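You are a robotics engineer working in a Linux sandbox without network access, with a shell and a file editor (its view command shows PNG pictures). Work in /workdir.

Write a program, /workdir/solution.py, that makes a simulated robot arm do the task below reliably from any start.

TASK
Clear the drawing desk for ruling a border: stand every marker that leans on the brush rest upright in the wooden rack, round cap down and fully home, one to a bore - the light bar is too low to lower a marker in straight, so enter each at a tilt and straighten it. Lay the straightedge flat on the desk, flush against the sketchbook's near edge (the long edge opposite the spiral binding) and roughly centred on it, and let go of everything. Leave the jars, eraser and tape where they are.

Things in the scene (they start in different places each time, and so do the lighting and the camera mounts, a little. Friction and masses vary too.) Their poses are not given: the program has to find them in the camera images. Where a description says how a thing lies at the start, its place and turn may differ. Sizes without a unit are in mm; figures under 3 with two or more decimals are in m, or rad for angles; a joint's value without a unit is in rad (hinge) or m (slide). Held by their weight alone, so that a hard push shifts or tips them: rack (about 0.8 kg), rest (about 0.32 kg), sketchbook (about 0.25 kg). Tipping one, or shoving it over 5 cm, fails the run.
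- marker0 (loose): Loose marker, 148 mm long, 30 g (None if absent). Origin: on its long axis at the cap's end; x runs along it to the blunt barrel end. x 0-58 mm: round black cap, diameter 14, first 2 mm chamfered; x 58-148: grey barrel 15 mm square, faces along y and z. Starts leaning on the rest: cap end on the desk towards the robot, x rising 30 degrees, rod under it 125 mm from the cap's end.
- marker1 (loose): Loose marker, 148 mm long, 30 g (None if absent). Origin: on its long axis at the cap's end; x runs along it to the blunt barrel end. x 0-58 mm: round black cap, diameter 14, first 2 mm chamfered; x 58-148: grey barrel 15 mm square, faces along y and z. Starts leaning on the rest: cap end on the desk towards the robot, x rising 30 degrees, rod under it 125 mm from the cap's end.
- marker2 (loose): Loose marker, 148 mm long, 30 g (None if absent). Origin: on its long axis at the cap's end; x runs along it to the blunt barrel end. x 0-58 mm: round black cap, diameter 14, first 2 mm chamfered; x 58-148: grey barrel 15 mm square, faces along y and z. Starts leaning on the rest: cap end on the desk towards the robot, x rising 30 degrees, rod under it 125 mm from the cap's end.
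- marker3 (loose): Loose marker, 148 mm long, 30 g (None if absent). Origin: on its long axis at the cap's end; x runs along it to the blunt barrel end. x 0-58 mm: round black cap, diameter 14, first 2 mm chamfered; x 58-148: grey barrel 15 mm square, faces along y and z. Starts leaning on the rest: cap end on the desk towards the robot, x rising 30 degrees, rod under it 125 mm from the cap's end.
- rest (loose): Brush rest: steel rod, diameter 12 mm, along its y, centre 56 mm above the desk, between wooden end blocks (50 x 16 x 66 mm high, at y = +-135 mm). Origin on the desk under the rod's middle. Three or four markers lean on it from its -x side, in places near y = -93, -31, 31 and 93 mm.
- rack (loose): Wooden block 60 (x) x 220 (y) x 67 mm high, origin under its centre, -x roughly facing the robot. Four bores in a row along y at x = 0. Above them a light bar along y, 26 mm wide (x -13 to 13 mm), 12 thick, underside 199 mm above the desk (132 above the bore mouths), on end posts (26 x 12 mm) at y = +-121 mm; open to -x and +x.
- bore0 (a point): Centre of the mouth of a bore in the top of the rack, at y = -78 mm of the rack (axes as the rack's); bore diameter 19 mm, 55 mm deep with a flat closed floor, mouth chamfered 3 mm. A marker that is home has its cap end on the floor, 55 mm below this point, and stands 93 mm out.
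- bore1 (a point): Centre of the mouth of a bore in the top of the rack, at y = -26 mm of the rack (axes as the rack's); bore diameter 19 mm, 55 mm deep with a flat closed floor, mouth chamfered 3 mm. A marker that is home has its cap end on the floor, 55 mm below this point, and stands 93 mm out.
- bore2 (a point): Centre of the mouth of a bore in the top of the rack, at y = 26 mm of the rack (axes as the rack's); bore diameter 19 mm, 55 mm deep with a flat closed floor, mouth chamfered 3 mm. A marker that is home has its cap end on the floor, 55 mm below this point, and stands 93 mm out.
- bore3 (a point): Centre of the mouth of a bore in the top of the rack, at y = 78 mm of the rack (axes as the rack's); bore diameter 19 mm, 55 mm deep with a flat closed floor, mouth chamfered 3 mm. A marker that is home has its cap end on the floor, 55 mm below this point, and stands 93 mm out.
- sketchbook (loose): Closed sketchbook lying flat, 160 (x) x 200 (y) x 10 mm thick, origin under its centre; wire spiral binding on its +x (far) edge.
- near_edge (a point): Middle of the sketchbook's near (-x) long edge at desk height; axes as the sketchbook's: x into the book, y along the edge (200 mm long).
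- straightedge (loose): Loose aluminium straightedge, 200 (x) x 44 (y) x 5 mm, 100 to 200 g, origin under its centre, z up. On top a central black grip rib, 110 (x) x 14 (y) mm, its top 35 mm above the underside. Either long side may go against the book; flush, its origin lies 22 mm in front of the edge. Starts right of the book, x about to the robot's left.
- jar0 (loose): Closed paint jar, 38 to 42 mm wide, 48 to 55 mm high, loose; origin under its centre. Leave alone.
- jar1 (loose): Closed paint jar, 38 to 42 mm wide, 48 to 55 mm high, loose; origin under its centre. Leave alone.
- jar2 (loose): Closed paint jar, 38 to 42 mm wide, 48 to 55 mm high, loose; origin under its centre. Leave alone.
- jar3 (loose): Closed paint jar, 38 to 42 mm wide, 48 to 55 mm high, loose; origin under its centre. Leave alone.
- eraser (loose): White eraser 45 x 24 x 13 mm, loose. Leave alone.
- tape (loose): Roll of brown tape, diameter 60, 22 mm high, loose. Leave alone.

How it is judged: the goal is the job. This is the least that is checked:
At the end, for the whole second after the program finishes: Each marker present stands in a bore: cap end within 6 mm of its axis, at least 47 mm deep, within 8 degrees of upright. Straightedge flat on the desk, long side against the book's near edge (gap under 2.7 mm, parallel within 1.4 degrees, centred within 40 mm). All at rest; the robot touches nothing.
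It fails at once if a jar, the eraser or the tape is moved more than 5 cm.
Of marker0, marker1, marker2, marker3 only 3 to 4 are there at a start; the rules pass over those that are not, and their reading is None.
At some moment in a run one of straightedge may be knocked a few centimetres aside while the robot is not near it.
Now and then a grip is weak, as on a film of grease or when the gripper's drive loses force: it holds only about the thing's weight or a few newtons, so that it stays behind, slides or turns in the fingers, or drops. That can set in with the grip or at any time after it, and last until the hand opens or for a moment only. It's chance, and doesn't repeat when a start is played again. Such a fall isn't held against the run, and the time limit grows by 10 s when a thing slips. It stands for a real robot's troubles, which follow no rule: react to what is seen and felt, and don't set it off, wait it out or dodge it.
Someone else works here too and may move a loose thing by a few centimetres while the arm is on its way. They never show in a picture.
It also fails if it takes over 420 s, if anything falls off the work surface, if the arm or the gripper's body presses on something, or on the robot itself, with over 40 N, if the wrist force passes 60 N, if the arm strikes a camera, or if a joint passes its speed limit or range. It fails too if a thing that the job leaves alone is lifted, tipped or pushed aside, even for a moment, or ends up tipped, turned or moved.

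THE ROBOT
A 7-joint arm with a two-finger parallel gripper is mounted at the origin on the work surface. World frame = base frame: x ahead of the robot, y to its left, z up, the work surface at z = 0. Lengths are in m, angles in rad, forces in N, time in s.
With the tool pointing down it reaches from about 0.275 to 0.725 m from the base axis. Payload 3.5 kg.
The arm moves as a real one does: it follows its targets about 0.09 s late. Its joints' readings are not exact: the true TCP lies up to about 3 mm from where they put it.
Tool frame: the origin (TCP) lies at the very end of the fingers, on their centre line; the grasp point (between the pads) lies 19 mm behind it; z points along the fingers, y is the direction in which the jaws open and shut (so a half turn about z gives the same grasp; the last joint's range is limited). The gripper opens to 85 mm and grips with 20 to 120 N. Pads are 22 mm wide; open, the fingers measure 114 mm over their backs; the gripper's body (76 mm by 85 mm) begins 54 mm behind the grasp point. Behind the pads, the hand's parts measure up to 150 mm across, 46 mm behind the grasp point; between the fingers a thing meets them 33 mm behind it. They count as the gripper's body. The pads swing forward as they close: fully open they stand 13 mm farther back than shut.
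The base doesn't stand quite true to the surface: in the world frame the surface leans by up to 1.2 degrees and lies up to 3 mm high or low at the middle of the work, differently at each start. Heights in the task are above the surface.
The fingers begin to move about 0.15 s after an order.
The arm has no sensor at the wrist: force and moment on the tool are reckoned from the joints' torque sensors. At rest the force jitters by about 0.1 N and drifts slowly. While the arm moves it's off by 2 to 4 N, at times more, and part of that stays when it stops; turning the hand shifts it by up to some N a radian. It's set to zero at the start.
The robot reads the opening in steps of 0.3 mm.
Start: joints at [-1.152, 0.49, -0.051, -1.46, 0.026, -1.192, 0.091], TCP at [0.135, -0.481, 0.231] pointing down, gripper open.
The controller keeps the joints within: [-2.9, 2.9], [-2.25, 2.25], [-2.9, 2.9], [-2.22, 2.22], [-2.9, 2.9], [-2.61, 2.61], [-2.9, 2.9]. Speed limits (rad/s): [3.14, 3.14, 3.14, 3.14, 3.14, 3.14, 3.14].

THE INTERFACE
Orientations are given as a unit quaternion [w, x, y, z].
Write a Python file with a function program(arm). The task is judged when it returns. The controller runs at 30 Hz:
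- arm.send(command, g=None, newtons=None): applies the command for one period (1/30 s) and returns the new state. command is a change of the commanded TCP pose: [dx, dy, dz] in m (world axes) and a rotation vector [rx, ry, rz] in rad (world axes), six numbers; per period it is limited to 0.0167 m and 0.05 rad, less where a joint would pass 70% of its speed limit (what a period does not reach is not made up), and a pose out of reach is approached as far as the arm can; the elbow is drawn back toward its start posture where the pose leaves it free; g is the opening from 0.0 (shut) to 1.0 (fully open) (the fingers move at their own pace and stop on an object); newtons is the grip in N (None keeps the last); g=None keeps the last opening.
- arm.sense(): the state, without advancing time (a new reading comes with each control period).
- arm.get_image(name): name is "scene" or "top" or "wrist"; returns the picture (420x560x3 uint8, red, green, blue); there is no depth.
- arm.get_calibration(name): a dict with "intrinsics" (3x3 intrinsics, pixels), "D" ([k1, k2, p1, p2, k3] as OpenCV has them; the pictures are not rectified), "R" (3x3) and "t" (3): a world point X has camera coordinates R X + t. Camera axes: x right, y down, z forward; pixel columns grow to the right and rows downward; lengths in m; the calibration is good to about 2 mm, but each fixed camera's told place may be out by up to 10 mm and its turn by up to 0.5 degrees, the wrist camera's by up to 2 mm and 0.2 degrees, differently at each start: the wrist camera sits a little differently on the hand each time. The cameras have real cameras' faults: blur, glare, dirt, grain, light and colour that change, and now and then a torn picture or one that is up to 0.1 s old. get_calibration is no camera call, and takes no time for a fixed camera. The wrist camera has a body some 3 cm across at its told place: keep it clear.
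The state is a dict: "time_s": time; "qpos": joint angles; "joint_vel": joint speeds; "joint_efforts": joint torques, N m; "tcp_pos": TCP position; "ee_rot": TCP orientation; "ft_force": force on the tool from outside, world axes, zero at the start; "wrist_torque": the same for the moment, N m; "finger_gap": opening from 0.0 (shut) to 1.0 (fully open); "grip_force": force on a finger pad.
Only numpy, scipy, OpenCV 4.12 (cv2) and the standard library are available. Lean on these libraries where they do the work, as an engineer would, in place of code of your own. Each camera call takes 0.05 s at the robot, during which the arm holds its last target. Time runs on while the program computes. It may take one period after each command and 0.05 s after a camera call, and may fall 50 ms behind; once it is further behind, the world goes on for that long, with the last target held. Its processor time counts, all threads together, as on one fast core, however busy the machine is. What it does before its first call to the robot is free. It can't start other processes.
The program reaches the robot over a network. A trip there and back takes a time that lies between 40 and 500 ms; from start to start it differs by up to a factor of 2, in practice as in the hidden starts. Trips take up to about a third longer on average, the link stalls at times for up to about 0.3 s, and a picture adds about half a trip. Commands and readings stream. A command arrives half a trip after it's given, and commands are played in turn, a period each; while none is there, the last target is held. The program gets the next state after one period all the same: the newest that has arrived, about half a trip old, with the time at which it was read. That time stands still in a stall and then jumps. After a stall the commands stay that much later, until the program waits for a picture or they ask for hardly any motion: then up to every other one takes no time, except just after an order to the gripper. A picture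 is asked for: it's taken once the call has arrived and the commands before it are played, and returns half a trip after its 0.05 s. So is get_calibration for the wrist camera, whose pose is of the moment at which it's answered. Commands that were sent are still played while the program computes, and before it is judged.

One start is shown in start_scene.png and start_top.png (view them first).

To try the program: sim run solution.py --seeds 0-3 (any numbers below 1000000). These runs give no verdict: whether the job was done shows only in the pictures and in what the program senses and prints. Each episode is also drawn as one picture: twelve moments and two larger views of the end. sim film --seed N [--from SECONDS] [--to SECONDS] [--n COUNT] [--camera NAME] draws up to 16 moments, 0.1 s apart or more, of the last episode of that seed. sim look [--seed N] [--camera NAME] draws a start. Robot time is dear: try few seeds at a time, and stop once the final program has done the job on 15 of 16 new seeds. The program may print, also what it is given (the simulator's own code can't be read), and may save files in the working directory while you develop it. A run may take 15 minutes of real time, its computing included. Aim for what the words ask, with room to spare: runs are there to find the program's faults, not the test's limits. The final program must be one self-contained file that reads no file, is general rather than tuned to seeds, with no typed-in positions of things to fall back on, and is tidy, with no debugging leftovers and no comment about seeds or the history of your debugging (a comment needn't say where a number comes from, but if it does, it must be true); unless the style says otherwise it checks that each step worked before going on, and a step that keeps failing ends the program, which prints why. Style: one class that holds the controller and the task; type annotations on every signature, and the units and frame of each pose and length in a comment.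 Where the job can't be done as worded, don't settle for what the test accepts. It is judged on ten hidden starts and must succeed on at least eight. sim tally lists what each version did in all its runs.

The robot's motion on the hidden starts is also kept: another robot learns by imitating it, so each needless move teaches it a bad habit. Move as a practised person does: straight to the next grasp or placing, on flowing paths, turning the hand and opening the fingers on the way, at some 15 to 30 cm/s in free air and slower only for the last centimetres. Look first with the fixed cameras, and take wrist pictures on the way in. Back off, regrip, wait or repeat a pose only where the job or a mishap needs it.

View /workdir/start_scene.png

View /workdir/start_top.png

```bash
cd /workdir; ls -la; sim --help; sim run --help; sim look --help; sim film --help; nproc; python3 -V; python3 -c "import numpy, scipy, cv2; print(numpy.__version__, scipy.__version__, cv2.__version__)"; pip list 2>/dev/null
```

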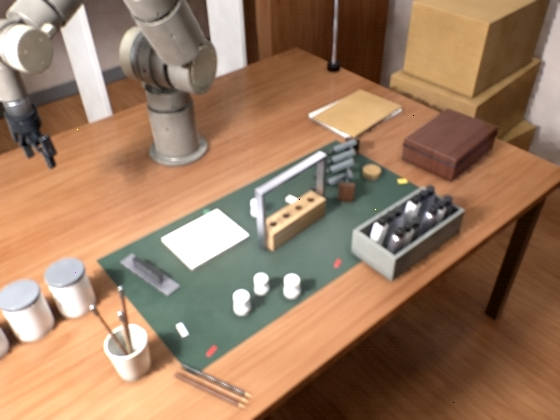

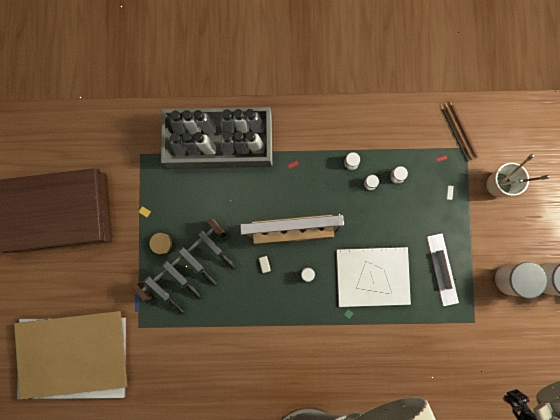

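```text
total 672
drwxr-xr-x  3 agent agent   4096 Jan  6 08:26 .
drwxr-xr-x 23 root  root    4096 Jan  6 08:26 ..
drwxr-xr-x  2 agent agent   4096 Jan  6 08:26 pics
-rw-r--r--  1 agent agent 321370 Jan  1  1970 start_scene.png
-rw-r--r--  1 agent agent 348659 Jan  1  1970 start_top.png
usage: sim [-h] {run,look,film,tally} ...

positional arguments:
  {run,look,film,tally}

options:
  -h, --help            show this help message and exit
usage: sim run [-h] [--seeds SEEDS] [--film] program

positional arguments:
  program

options:
  -h, --help     show this help message and exit
  --seeds SEEDS
  --film
usage: sim look [-h] [--seed SEED] [--camera CAMERA]

options:
  -h, --help       show this help message and exit
  --seed SEED
  --camera CAMERA
usage: sim film [-h] [--seed SEED] [--from START] [--to STOP] [--n N]
                [--camera CAMERA]

options:
  -h, --help       show this help message and exit
  --seed SEED
  --from START
  --to STOP
  --n N
  --camera CAMERA
4
Python 3.13.15
2.3.5 1.16.1 4.12.0
```

```bash
cd /workdir; mkdir -p dev data; cat > dev/grab.py <<'E'
import numpy as np, cv2, pickle, time, os
def program(arm):
    s=arm.sense(); print(s)
    d={'s':s}
    for n in ('top','scene','wrist'):
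        d[n]=[arm.get_image(n) for _ in range(3 if n=='top' else 1)]
        d['c'+n]=arm.get_calibration(n); print(n,d['c'+n]); print(arm.sense()['time_s'])
    k=len([f for f in os.listdir('/workdir/data') if f.startswith('g')])
    pickle.dump(d,open('/workdir/data/g%d_%d.pkl'%(k,os.getpid()),'wb'))
E
time sim run dev/grab.py --seeds 0-1; ls data pics; sim look --seed 2 --camera top; sim tally
```

```text
seed 0: ran (3.41 s)
  peaks (forces smoothed over 0.04 s; joint_speed as a share of its limit): {'wrist_N': 0.06, 'joint_speed': 0.0}
  printed:
    {'time_s': 0.0, 'qpos': array([-1.15149827,  0.48994597, -0.04894592, -1.46664071,  0.02671935,
           -1.19229911,  0.09110258]), 'joint_vel': array([ 6.40037003e-04, -6.29312057e-04,  2.31489301e-04,  4.63267077e-04,
            7.82705541e-04,  1.48796194e-03,  8.58726054e-05]), 'joint_efforts': array([-7.00816749e-01, -7.44665779e+01, -7.42575047e+00,  2.30473154e+01,
           -2.00298128e+00, -7.94672347e-02,  7.39173728e-03]), 'tcp_pos': array([ 0.13526663, -0.47816734,  0.22903763]), 'ee_rot': array([-0.00250416,  0.79734079, -0.60351946, -0.0023806 ]), 'ft_force': array([0., 0., 0.]), 'wrist_torque': array([-0.00373872, -0.00241834, -0.00562362]), 'grip_force': 0.0, 'finger_gap': 1.0007728337236534}
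    top {'intrinsics': array([[528.03333333,   0.        , 295.25      ],
           [  0.        , 528.03333333, 222.68333333],
           [  0.        ,   0.        ,   1.        ]]), 'D': array([-0.0103,  0.    ,  0.    ,  0.    ,  0.    ]), 'R': array([[-0.01019305, -0.99989704, -0.01009978],
           [-0.99549724,  0.01109907, -0.09413854],
           [ 0.09424094,  0.00909474, -0.99550788]]), 't': array([0.01328085, 0.61596342, 1.43439496])}
    1.0167
    scene {'intrinsics': array([[529.725 ,   0.    , 286.9375],
           [  0.    , 529.725 , 214.3125],
           [  0.    ,   0.    ,   1.    ]]), 'D': array([0.0334, 0.    , 0.    , 0.    , 0.    ]), 'R': array([[ 0.64835399,  0.76125555,  0.01127385],
           [ 0.50082554, -0.4153018 , -0.75940648],
           [-0.57342035,  0.49801045, -0.65051879]]), 't': array([-0.40587738, -0.23179222,  1.95381227])}
    1.3667
    wrist {'intrinsics': array([[344.28625,   0.     , 277.84625],
           [  0.     , 343.76125, 206.6825 ],
           [  0.     ,   0.     ,   1.     ]]), 'D': array([-0.05395,  0.05936, -0.00029,  0.0005 , -0.01968]), 'R': array([[-9.62588999e-01, -2.70965319e-01, -4.62891395e-04],
           [-2.57439927e-01,  9.14005152e-01,  3.13559032e-01],
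           [-8.45405380e-02,  3.01947641e-01, -9.49568596e-01]]), 't': array([0.01567562, 0.43216404, 0.53445916])}
    2.0083
seed 1: ran (3.28 s)
  peaks (forces smoothed over 0.04 s; joint_speed as a share of its limit): {'wrist_N': 0.25, 'joint_speed': 0.0}
  printed:
    {'time_s': 0.0, 'qpos': array([-1.15171828,  0.49772863, -0.04905235, -1.46659735,  0.02670412,
           -1.19226857,  0.09109886]), 'joint_vel': array([-0.00065811,  0.00497894,  0.00303549, -0.00236351,  0.00142089,
            0.00073665,  0.00038092]), 'joint_efforts': array([ 7.55883349e-01, -6.43246326e+01, -6.81881827e+00,  2.27774623e+01,
           -1.92397402e+00, -4.53558986e-02,  7.23495578e-03]), 'tcp_pos': array([ 0.13474172, -0.47739821,  0.22523712]), 'ee_rot': array([-0.0043353 ,  0.79723075, -0.60363152, -0.00577263]), 'ft_force': array([0., 0., 0.]), 'wrist_torque': array([ 0.00554945, -0.01269688,  0.0037565 ]), 'grip_force': 0.0, 'finger_gap': 1.0007728337236534}
    top {'intrinsics': array([[528.03333333,   0.        , 295.25      ],
           [  0.        , 528.03333333, 222.68333333],
           [  0.        ,   0.        ,   1.        ]]), 'D': array([-0.0103,  0.    ,  0.    ,  0.    ,  0.    ]), 'R': array([[-0.0200533 , -0.99978732, -0.00481396],
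           [-0.99609878,  0.02039272, -0.08585655],
           [ 0.08593646,  0.00307347, -0.99629588]]), 't': array([0.04053058, 0.60680217, 1.45662978])}
    0.95
    scene {'intrinsics': array([[529.725 ,   0.    , 286.9375],
           [  0.    , 529.725 , 214.3125],
           [  0.    ,   0.    ,   1.    ]]), 'D': array([0.0334, 0.    , 0.    , 0.    , 0.    ]), 'R': array([[ 0.65668744,  0.75415869, -0.00250444],
           [ 0.47477944, -0.41599216, -0.77558688],
           [-0.58595742,  0.50812911, -0.63123586]]), 't': array([-0.41781681, -0.22758417,  1.94346724])}
    1.3167
    wrist {'intrinsics': array([[344.28625,   0.     , 277.84625],
           [  0.     , 343.76125, 206.6825 ],
           [  0.     ,   0.     ,   1.     ]]), 'D': array([-0.05395,  0.05936, -0.00029,  0.0005 , -0.01968]), 'R': array([[-9.62692511e-01, -2.70596678e-01,  7.53044701e-04],
           [-2.56069143e-01,  9.11900950e-01,  3.20726131e-01],
           [-8.74741277e-02,  3.08567813e-01, -9.47171675e-01]]), 't': array([0.01524113, 0.42972187, 0.53362261])}
    1.8833
2 run
data:
g0_867.pkl
g1_866.pkl

pics:
picture: /workdir/pics/look_1.png
version 1, dev/grab.py: 2 runs, on seeds 0-1; peak wrist force 0 N, highest fall 0 mm, largest shift of a thing to be left alone 0 mm
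The program as it stands hasn't run.

real	0m7.015s
user	0m0.031s
sys	0m0.000s
```

```bash
cd /workdir; cat > dev/v.py <<'E'
import pickle,cv2,numpy as np,glob
for i,f in enumerate(sorted(glob.glob('data/g*'))):
    d=pickle.load(open(f,'rb'))
    t=d['top'][0][130:350,110:500]
    cv2.imwrite(f'pics/t{i}.png',cv2.resize(t[...,::-1],None,fx=4,fy=4,interpolation=cv2.INTER_CUBIC))
    cv2.imwrite(f'pics/s{i}.png',np.hstack([cv2.resize(d['scene'][0][100:380,80:450,::-1],None,fx=3,fy=3,interpolation=cv2.INTER_CUBIC),cv2.resize(d['wrist'][0][...,::-1],None,fx=2,fy=2)]))
    for n in('top','scene','wrist'):
        c=d['c'+n]; print(n,-c['R'].T@c['t'])
    from scipy.spatial.transform import Rotation as Ro
    Rt=Ro.from_quat(d['s']['ee_rot'],scalar_first=True).as_matrix()
    print(Rt, Rt.T@(-c['R'].T@c['t']-d['s']['tcp_pos']), Rt.T@c['R'].T)
E
python3 dev/v.py
```

View /workdir/pics/t0.png

View /workdir/pics/t1.png

View /workdir/pics/s0.png

View /workdir/pics/look_1.png

```text
top [0.48007006 0.02367071 1.5035273 ]
scene [ 1.52121637 -0.76710533  1.04922853]
wrist [ 0.1713892  -0.55239834  0.36759771]
[[ 2.71191319e-01 -9.62517275e-01 -3.97039376e-03]
 [-9.62417171e-01 -2.71220376e-01  1.38815514e-02]
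 [-1.44380847e-02  5.66189020e-05 -9.99895764e-01]] [ 0.08006448 -0.01492422 -0.14353237] [[-6.57835279e-04 -9.51703532e-01 -3.07017841e-01]
 [ 9.99999548e-01 -8.36985357e-04  4.51853022e-04]
 [-6.86999554e-04 -3.07017405e-01  9.51703652e-01]]
top [ 0.47814652 -0.00660259  1.4860715 ]
scene [ 1.49959539 -0.76030625  1.09954289]
wrist [ 0.17152892 -0.55213129  0.37200395]
[[ 2.71517197e-01 -9.62433277e-01 -7.73684590e-04]
 [-9.62409432e-01 -2.71515990e-01  6.86681935e-03]
 [-6.81892319e-03 -1.11985820e-03 -9.99976124e-01]] [ 0.08005456 -0.01497775 -0.14349886] [[-5.76731983e-04 -9.51684681e-01 -3.07076432e-01]
 [ 9.99999620e-01 -7.49403077e-04  4.44396408e-04]
 [-6.53049277e-04 -3.07076060e-01  9.51684752e-01]]
```

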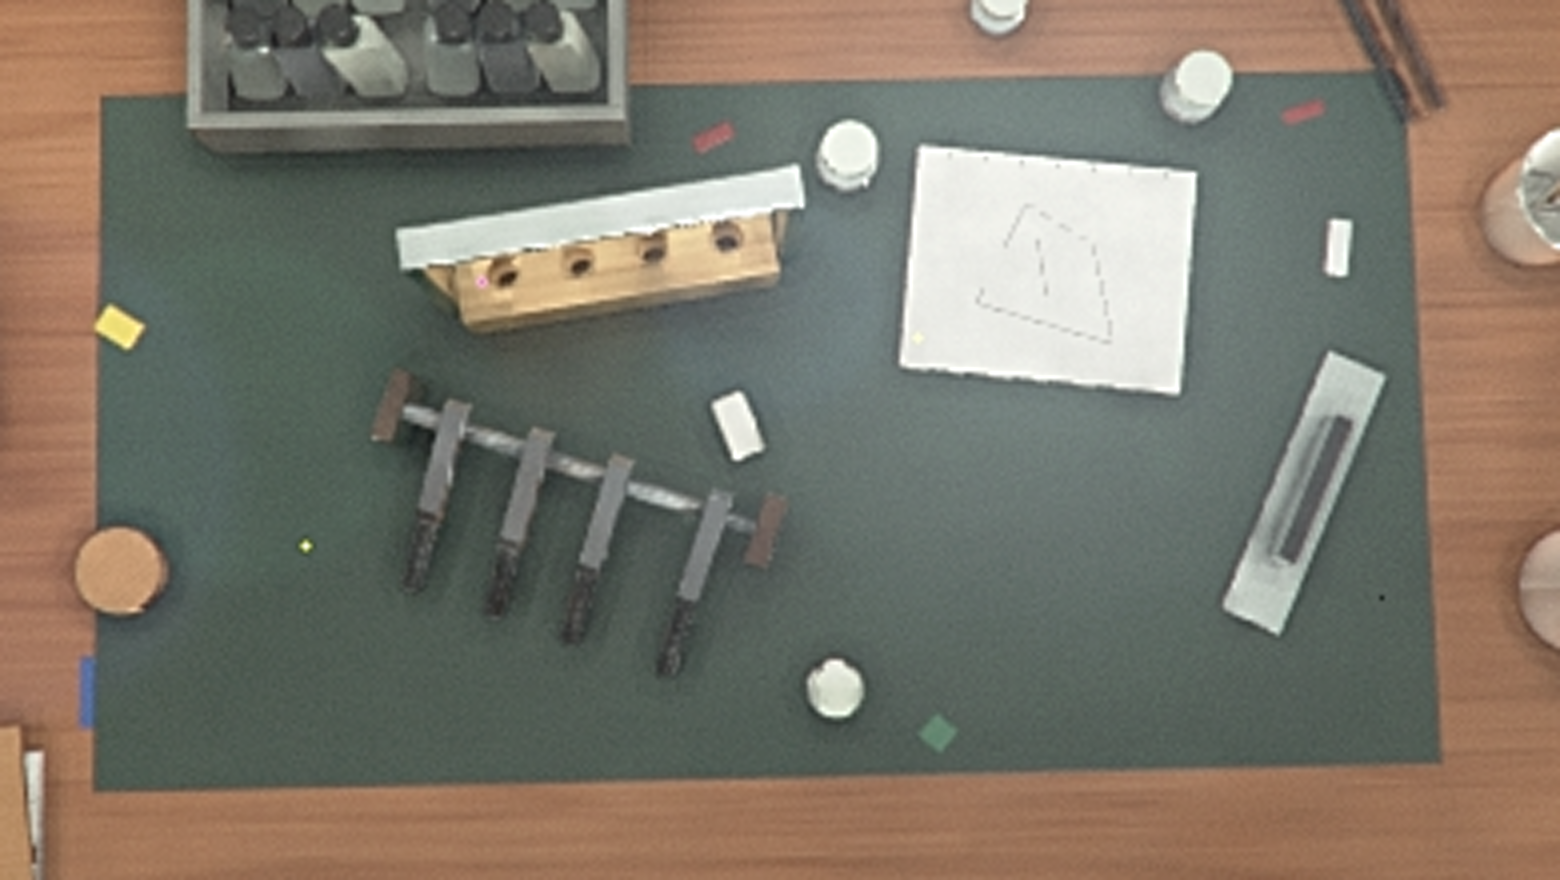

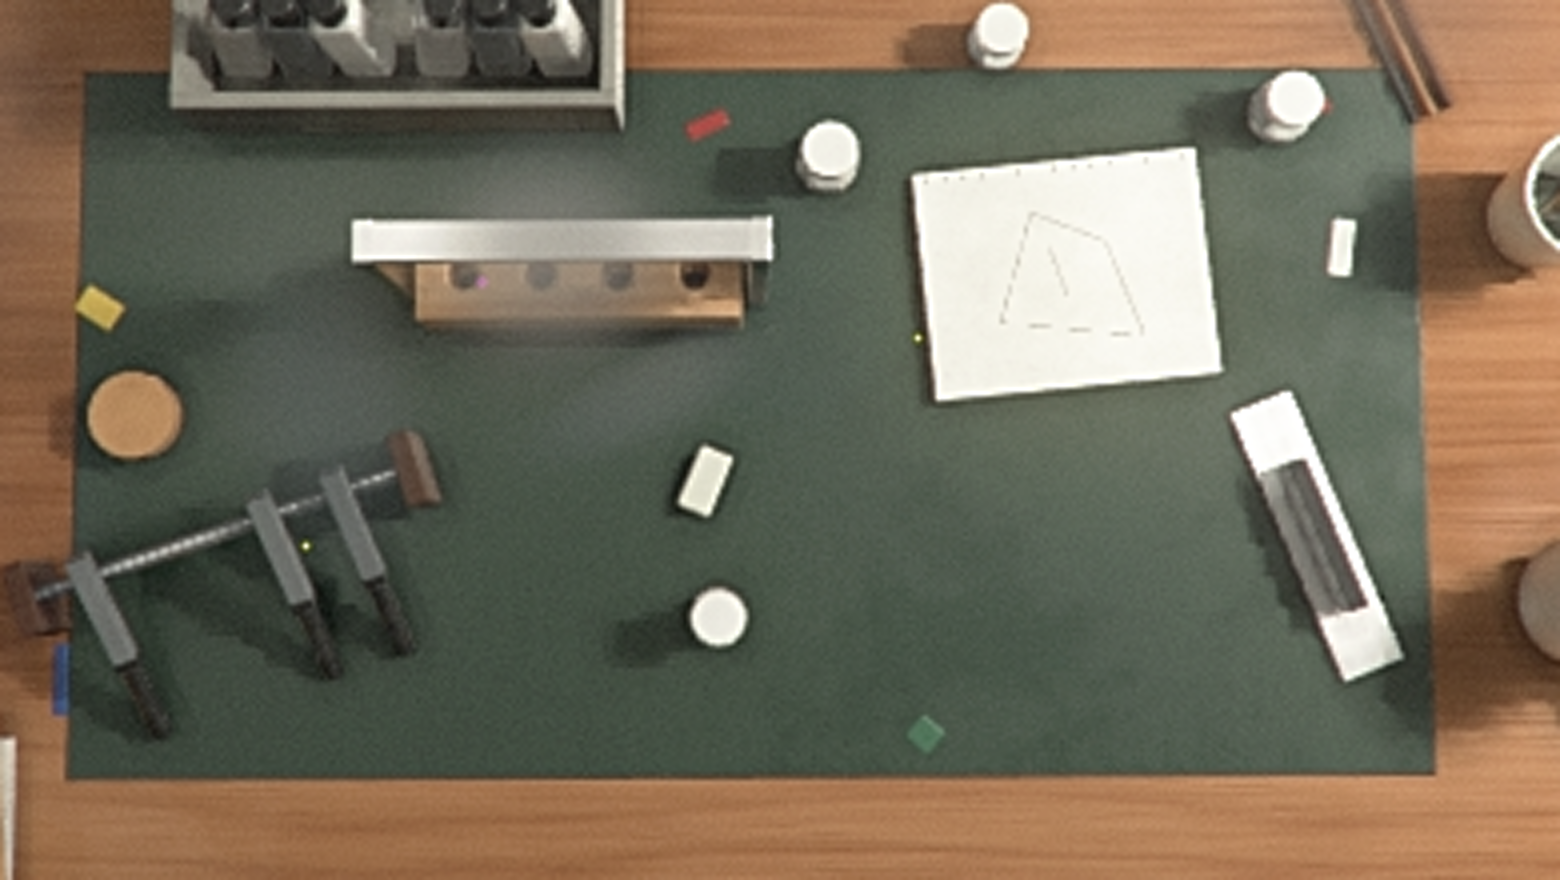

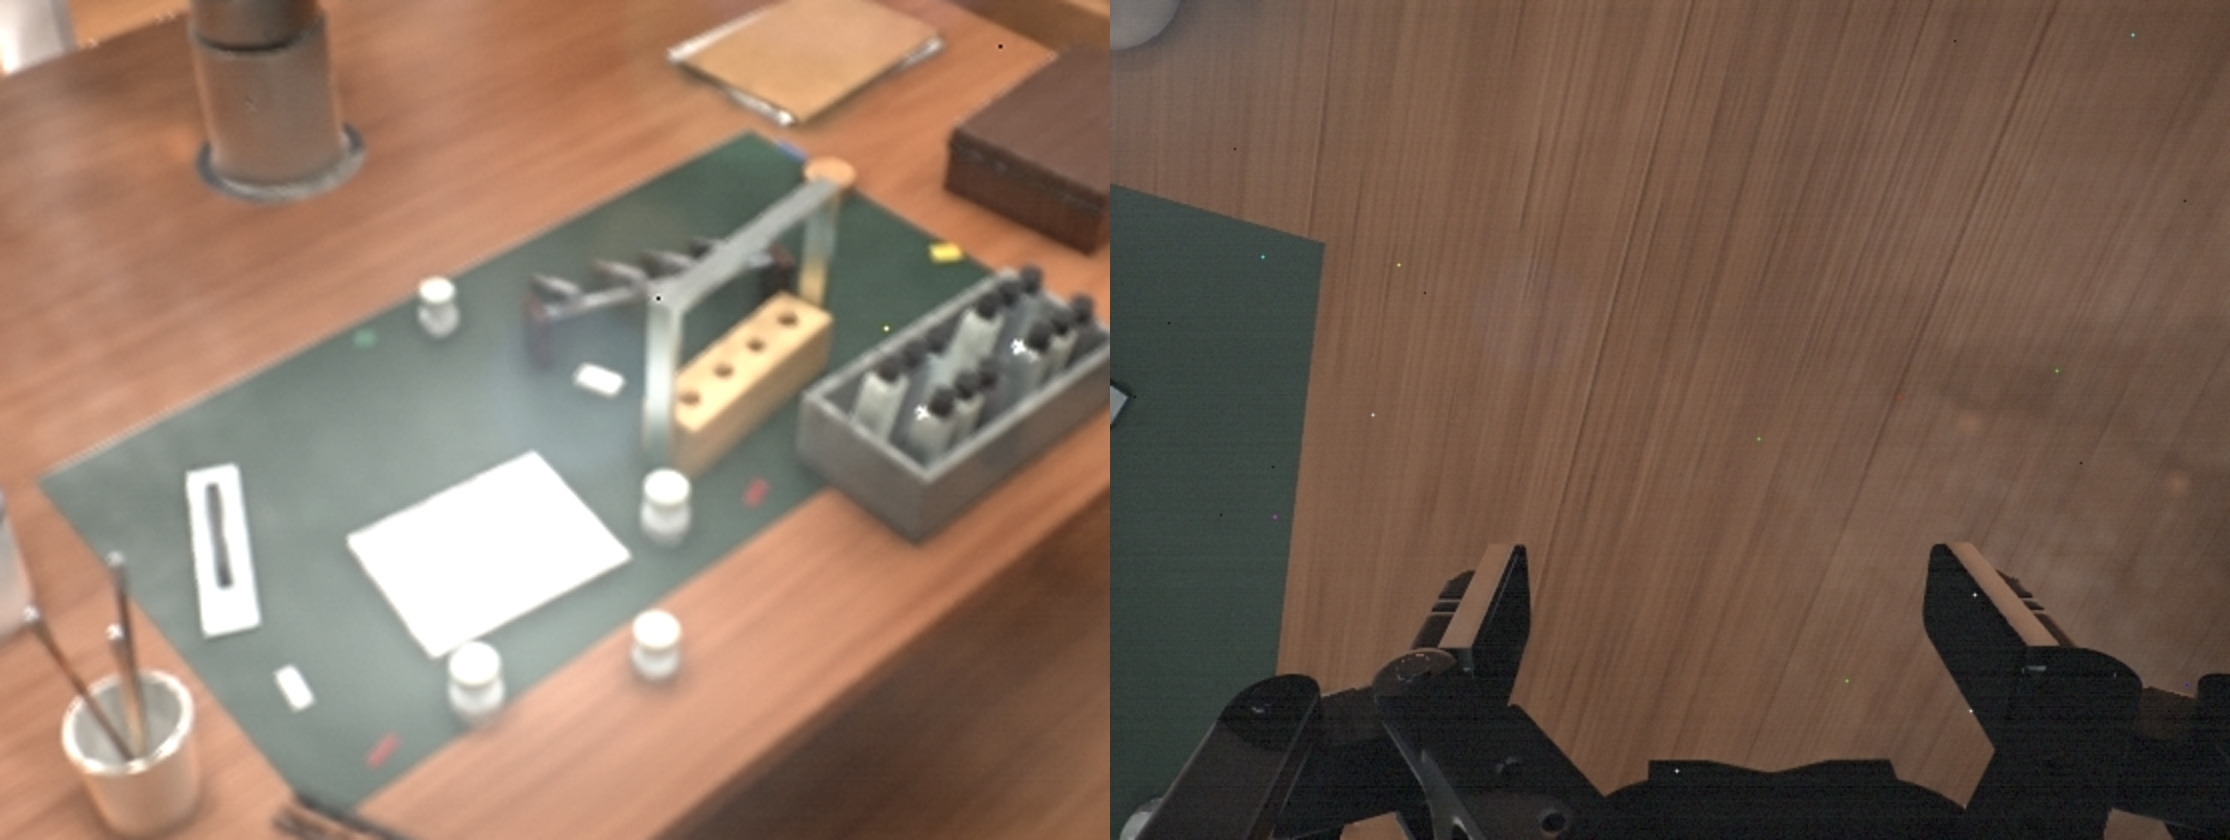

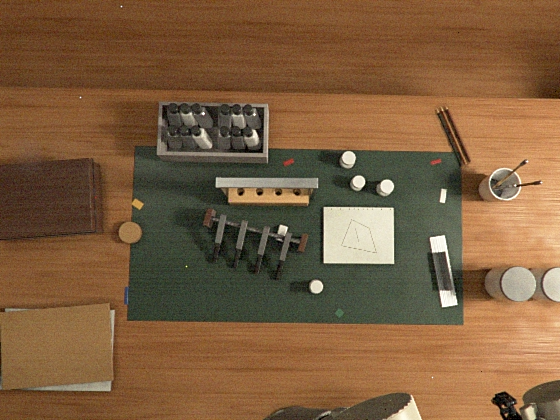

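```bash
cd /workdir; cat > dev/px.py <<'E'
import pickle,numpy as np,glob
d=pickle.load(open(sorted(glob.glob('data/g0*'))[0],'rb'));c=d['ctop']
def w(u,v,z):
    u=u/4+110;v=v/4+130
    r=c['R'].T@np.linalg.solve(c['intrinsics'],[u,v,1]);o=-c['R'].T@c['t'];return (o+r*(z-o[2])/r[2]).round(3)
for n,a in dict(b0=(505,272,.067),b3=(727,237,.067),r0=(392,405,.066),r1=(767,530,.066),m0=(440,480,.06),m3=(700,560,.06),se=(1315,490,.035),bk=(1040,382,.01)).items():print(n,w(*a))
E
python3 dev/px.py
```

```text
b0 [0.675 0.189 0.067]
b3 [0.696 0.036 0.067]
r0 [0.585 0.267 0.066]
r1 [0.495 0.013 0.066]
m0 [0.534 0.235 0.06 ]
m3 [0.476 0.059 0.06 ]
se [ 0.516 -0.368  0.035]
bk [ 0.597 -0.183  0.01 ]
```

```bash
cd /workdir; cat > dev/explore.py <<'E'
import numpy as np, cv2, pickle, time, os
from scipy.spatial.transform import Rotation as Ro
def ori(yaw,pitch):
    return Ro.from_euler('z',yaw,degrees=True)*Ro.from_euler('y',-pitch,degrees=True)*Ro.from_euler('x',np.pi)
def program(arm):
    s=arm.sense(); log=[];pics=[]
    st={'p':s['tcp_pos'].copy(),'R':Ro.from_quat(s['ee_rot'],scalar_first=True)}
    def send(c,g=None):
        s=arm.send(c,g); log.append((s,st['p'].copy(),st['R'].as_quat(scalar_first=True),g))
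    def go(p,R,T,g=None):
        n=int(T*30);p0=st['p'].copy();dr=(R*st['R'].inv()).as_rotvec();u0=0
        for i in range(1,n+1):
            t=i/n;u=t*t*(3-2*t)
            c=np.r_[(np.array(p)-p0),dr]*(u-u0);u0=u
            st['p']+=c[:3];st['R']=Ro.from_rotvec(c[3:])*st['R'];send(c,g)
    def pic(tag):
        im=arm.get_image('wrist');s0=arm.sense();c=arm.get_calibration('wrist');s=arm.sense()
        pics.append((tag,im,c,s0,s));print(tag,s['time_s'],s['qpos'].round(2),(s['tcp_pos']-st['p']).round(4),(Ro.from_quat(s['ee_rot'],scalar_first=True)*st['R'].inv()).as_rotvec().round(4),s['ft_force'].round(1),round(s['finger_gap'],3))
    go([.45,-.37,.14],ori(-22,0),2,.4);pic('se')
    go([.53,-.18,.12],ori(-5,0),1.5);pic('book')
    go([.45,.13,.20],ori(-19,0),2,.35);pic('rest')
    go([.515,.24,.13],ori(-19,0),1.5);pic('m0')
    go([.56,.15,.20],ori(8,50),2.5,.18);pic('rack50')
    go([.60,.18,.20],ori(8,72),1.5);pic('rack72')
    go([.64,.185,.17],ori(8,72),1);pic('rack72b')
    go([.64,.185,.12],ori(8,60),1,.35);pic('rack60')
    go([.52,.05,.2],ori(8,72),1.5);pic('near72')
    go([.45,.0,.2],ori(8,72),1.5);pic('nearer72')
    go([.36,.3,.17],ori(60,0),3);pic('left')
    go([.40,.1,.17],ori(-70,25),3,0);pic('tw')
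    pickle.dump((log,pics),open('/workdir/data/ex.pkl','wb'))
E
sim run dev/explore.py --seeds 0; python3 - <<'E'
import pickle,cv2,numpy as np
log,p=pickle.load(open('/workdir/data/ex.pkl','rb'))
ims=[x[1][...,::-1] for x in p]
cv2.imwrite('/workdir/pics/a.png',np.vstack([np.hstack(ims[i:i+3]) for i in (0,3,6,9)]))
E
```

View /workdir/pics/a.png

```text
seed 0: stopped at 19.57 s: the arm or the gripper's body pressed on something with over 40 N (arm upper2 on table_c0) (19.57 s)
  peaks (forces smoothed over 0.04 s; joint_speed as a share of its limit): {'wrist_N': 2.06, 'joint_speed': 0.7}
  printed:
    se 2.5583 [-0.71  0.69  0.19 -1.37 -0.13 -1.09 -0.11] [-0.0003 -0.0034  0.0022] [-0.0039 -0.0054 -0.0008] [-5.  -0.8 -1.3] 0.4
    book 4.6833 [-0.33  0.67  0.15 -1.48 -0.11 -0.99 -0.06] [-0.0005 -0.0039  0.0023] [-0.0023 -0.0062 -0.0023] [-6.5 -2.5 -0.9] 0.4
    rest 7.275 [ 0.41  0.43 -0.02 -1.64  0.   -1.06  0.73] [-0.0001 -0.0034  0.0026] [-0.0031 -0.0068 -0.0015] [-4.4 -0.6 -1. ] 0.35
    m0 9.375 [ 0.51  0.7   0.05 -1.39 -0.04 -1.04  0.9 ] [-0.0001 -0.0032  0.0021] [-0.0033 -0.0059 -0.0011] [-5.3 -1.7  0.1] 0.35
    rack50 12.5083 [ 0.98  0.7  -0.57 -2.15  0.11  0.43  0.41] [ 0.0003 -0.0024  0.0038] [ 0.0027 -0.0086 -0.0002] [-3.5 -1.7 -3.3] 0.18
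    rack72 14.625 [ 0.9   0.96 -0.35 -2.19  0.46  1.11  0.26] [-0.0001 -0.0032  0.0021] [ 0.0015 -0.0062 -0.0014] [-3.2 -3.4 -4.3] 0.18
    rack72b 16.2167 [ 0.83  1.05 -0.33 -2.07  0.43  1.09  0.25] [-0.0001 -0.0032  0.0022] [ 0.0015 -0.0065 -0.0014] [-3.7 -1.2 -4.1] 0.18
    rack60 17.8583 [ 0.78  0.99 -0.32 -2.01  0.35  0.79  0.23] [-0.0002 -0.0034  0.0022] [ 0.0011 -0.0065 -0.0017] [-4.7 -2.8 -5.2] 0.35
seed 0 drawn, picture: /workdir/pics/film_3_0.png
1 run
Traceback (most recent call last):
  File "<stdin>", line 2, in <module>
FileNotFoundError: [Errno 2] No such file or directory: '/workdir/data/ex.pkl'
```

```text
The path /workdir/pics/a.png does not exist. Please provide a valid path.
```

View /workdir/pics/film_3_0.png

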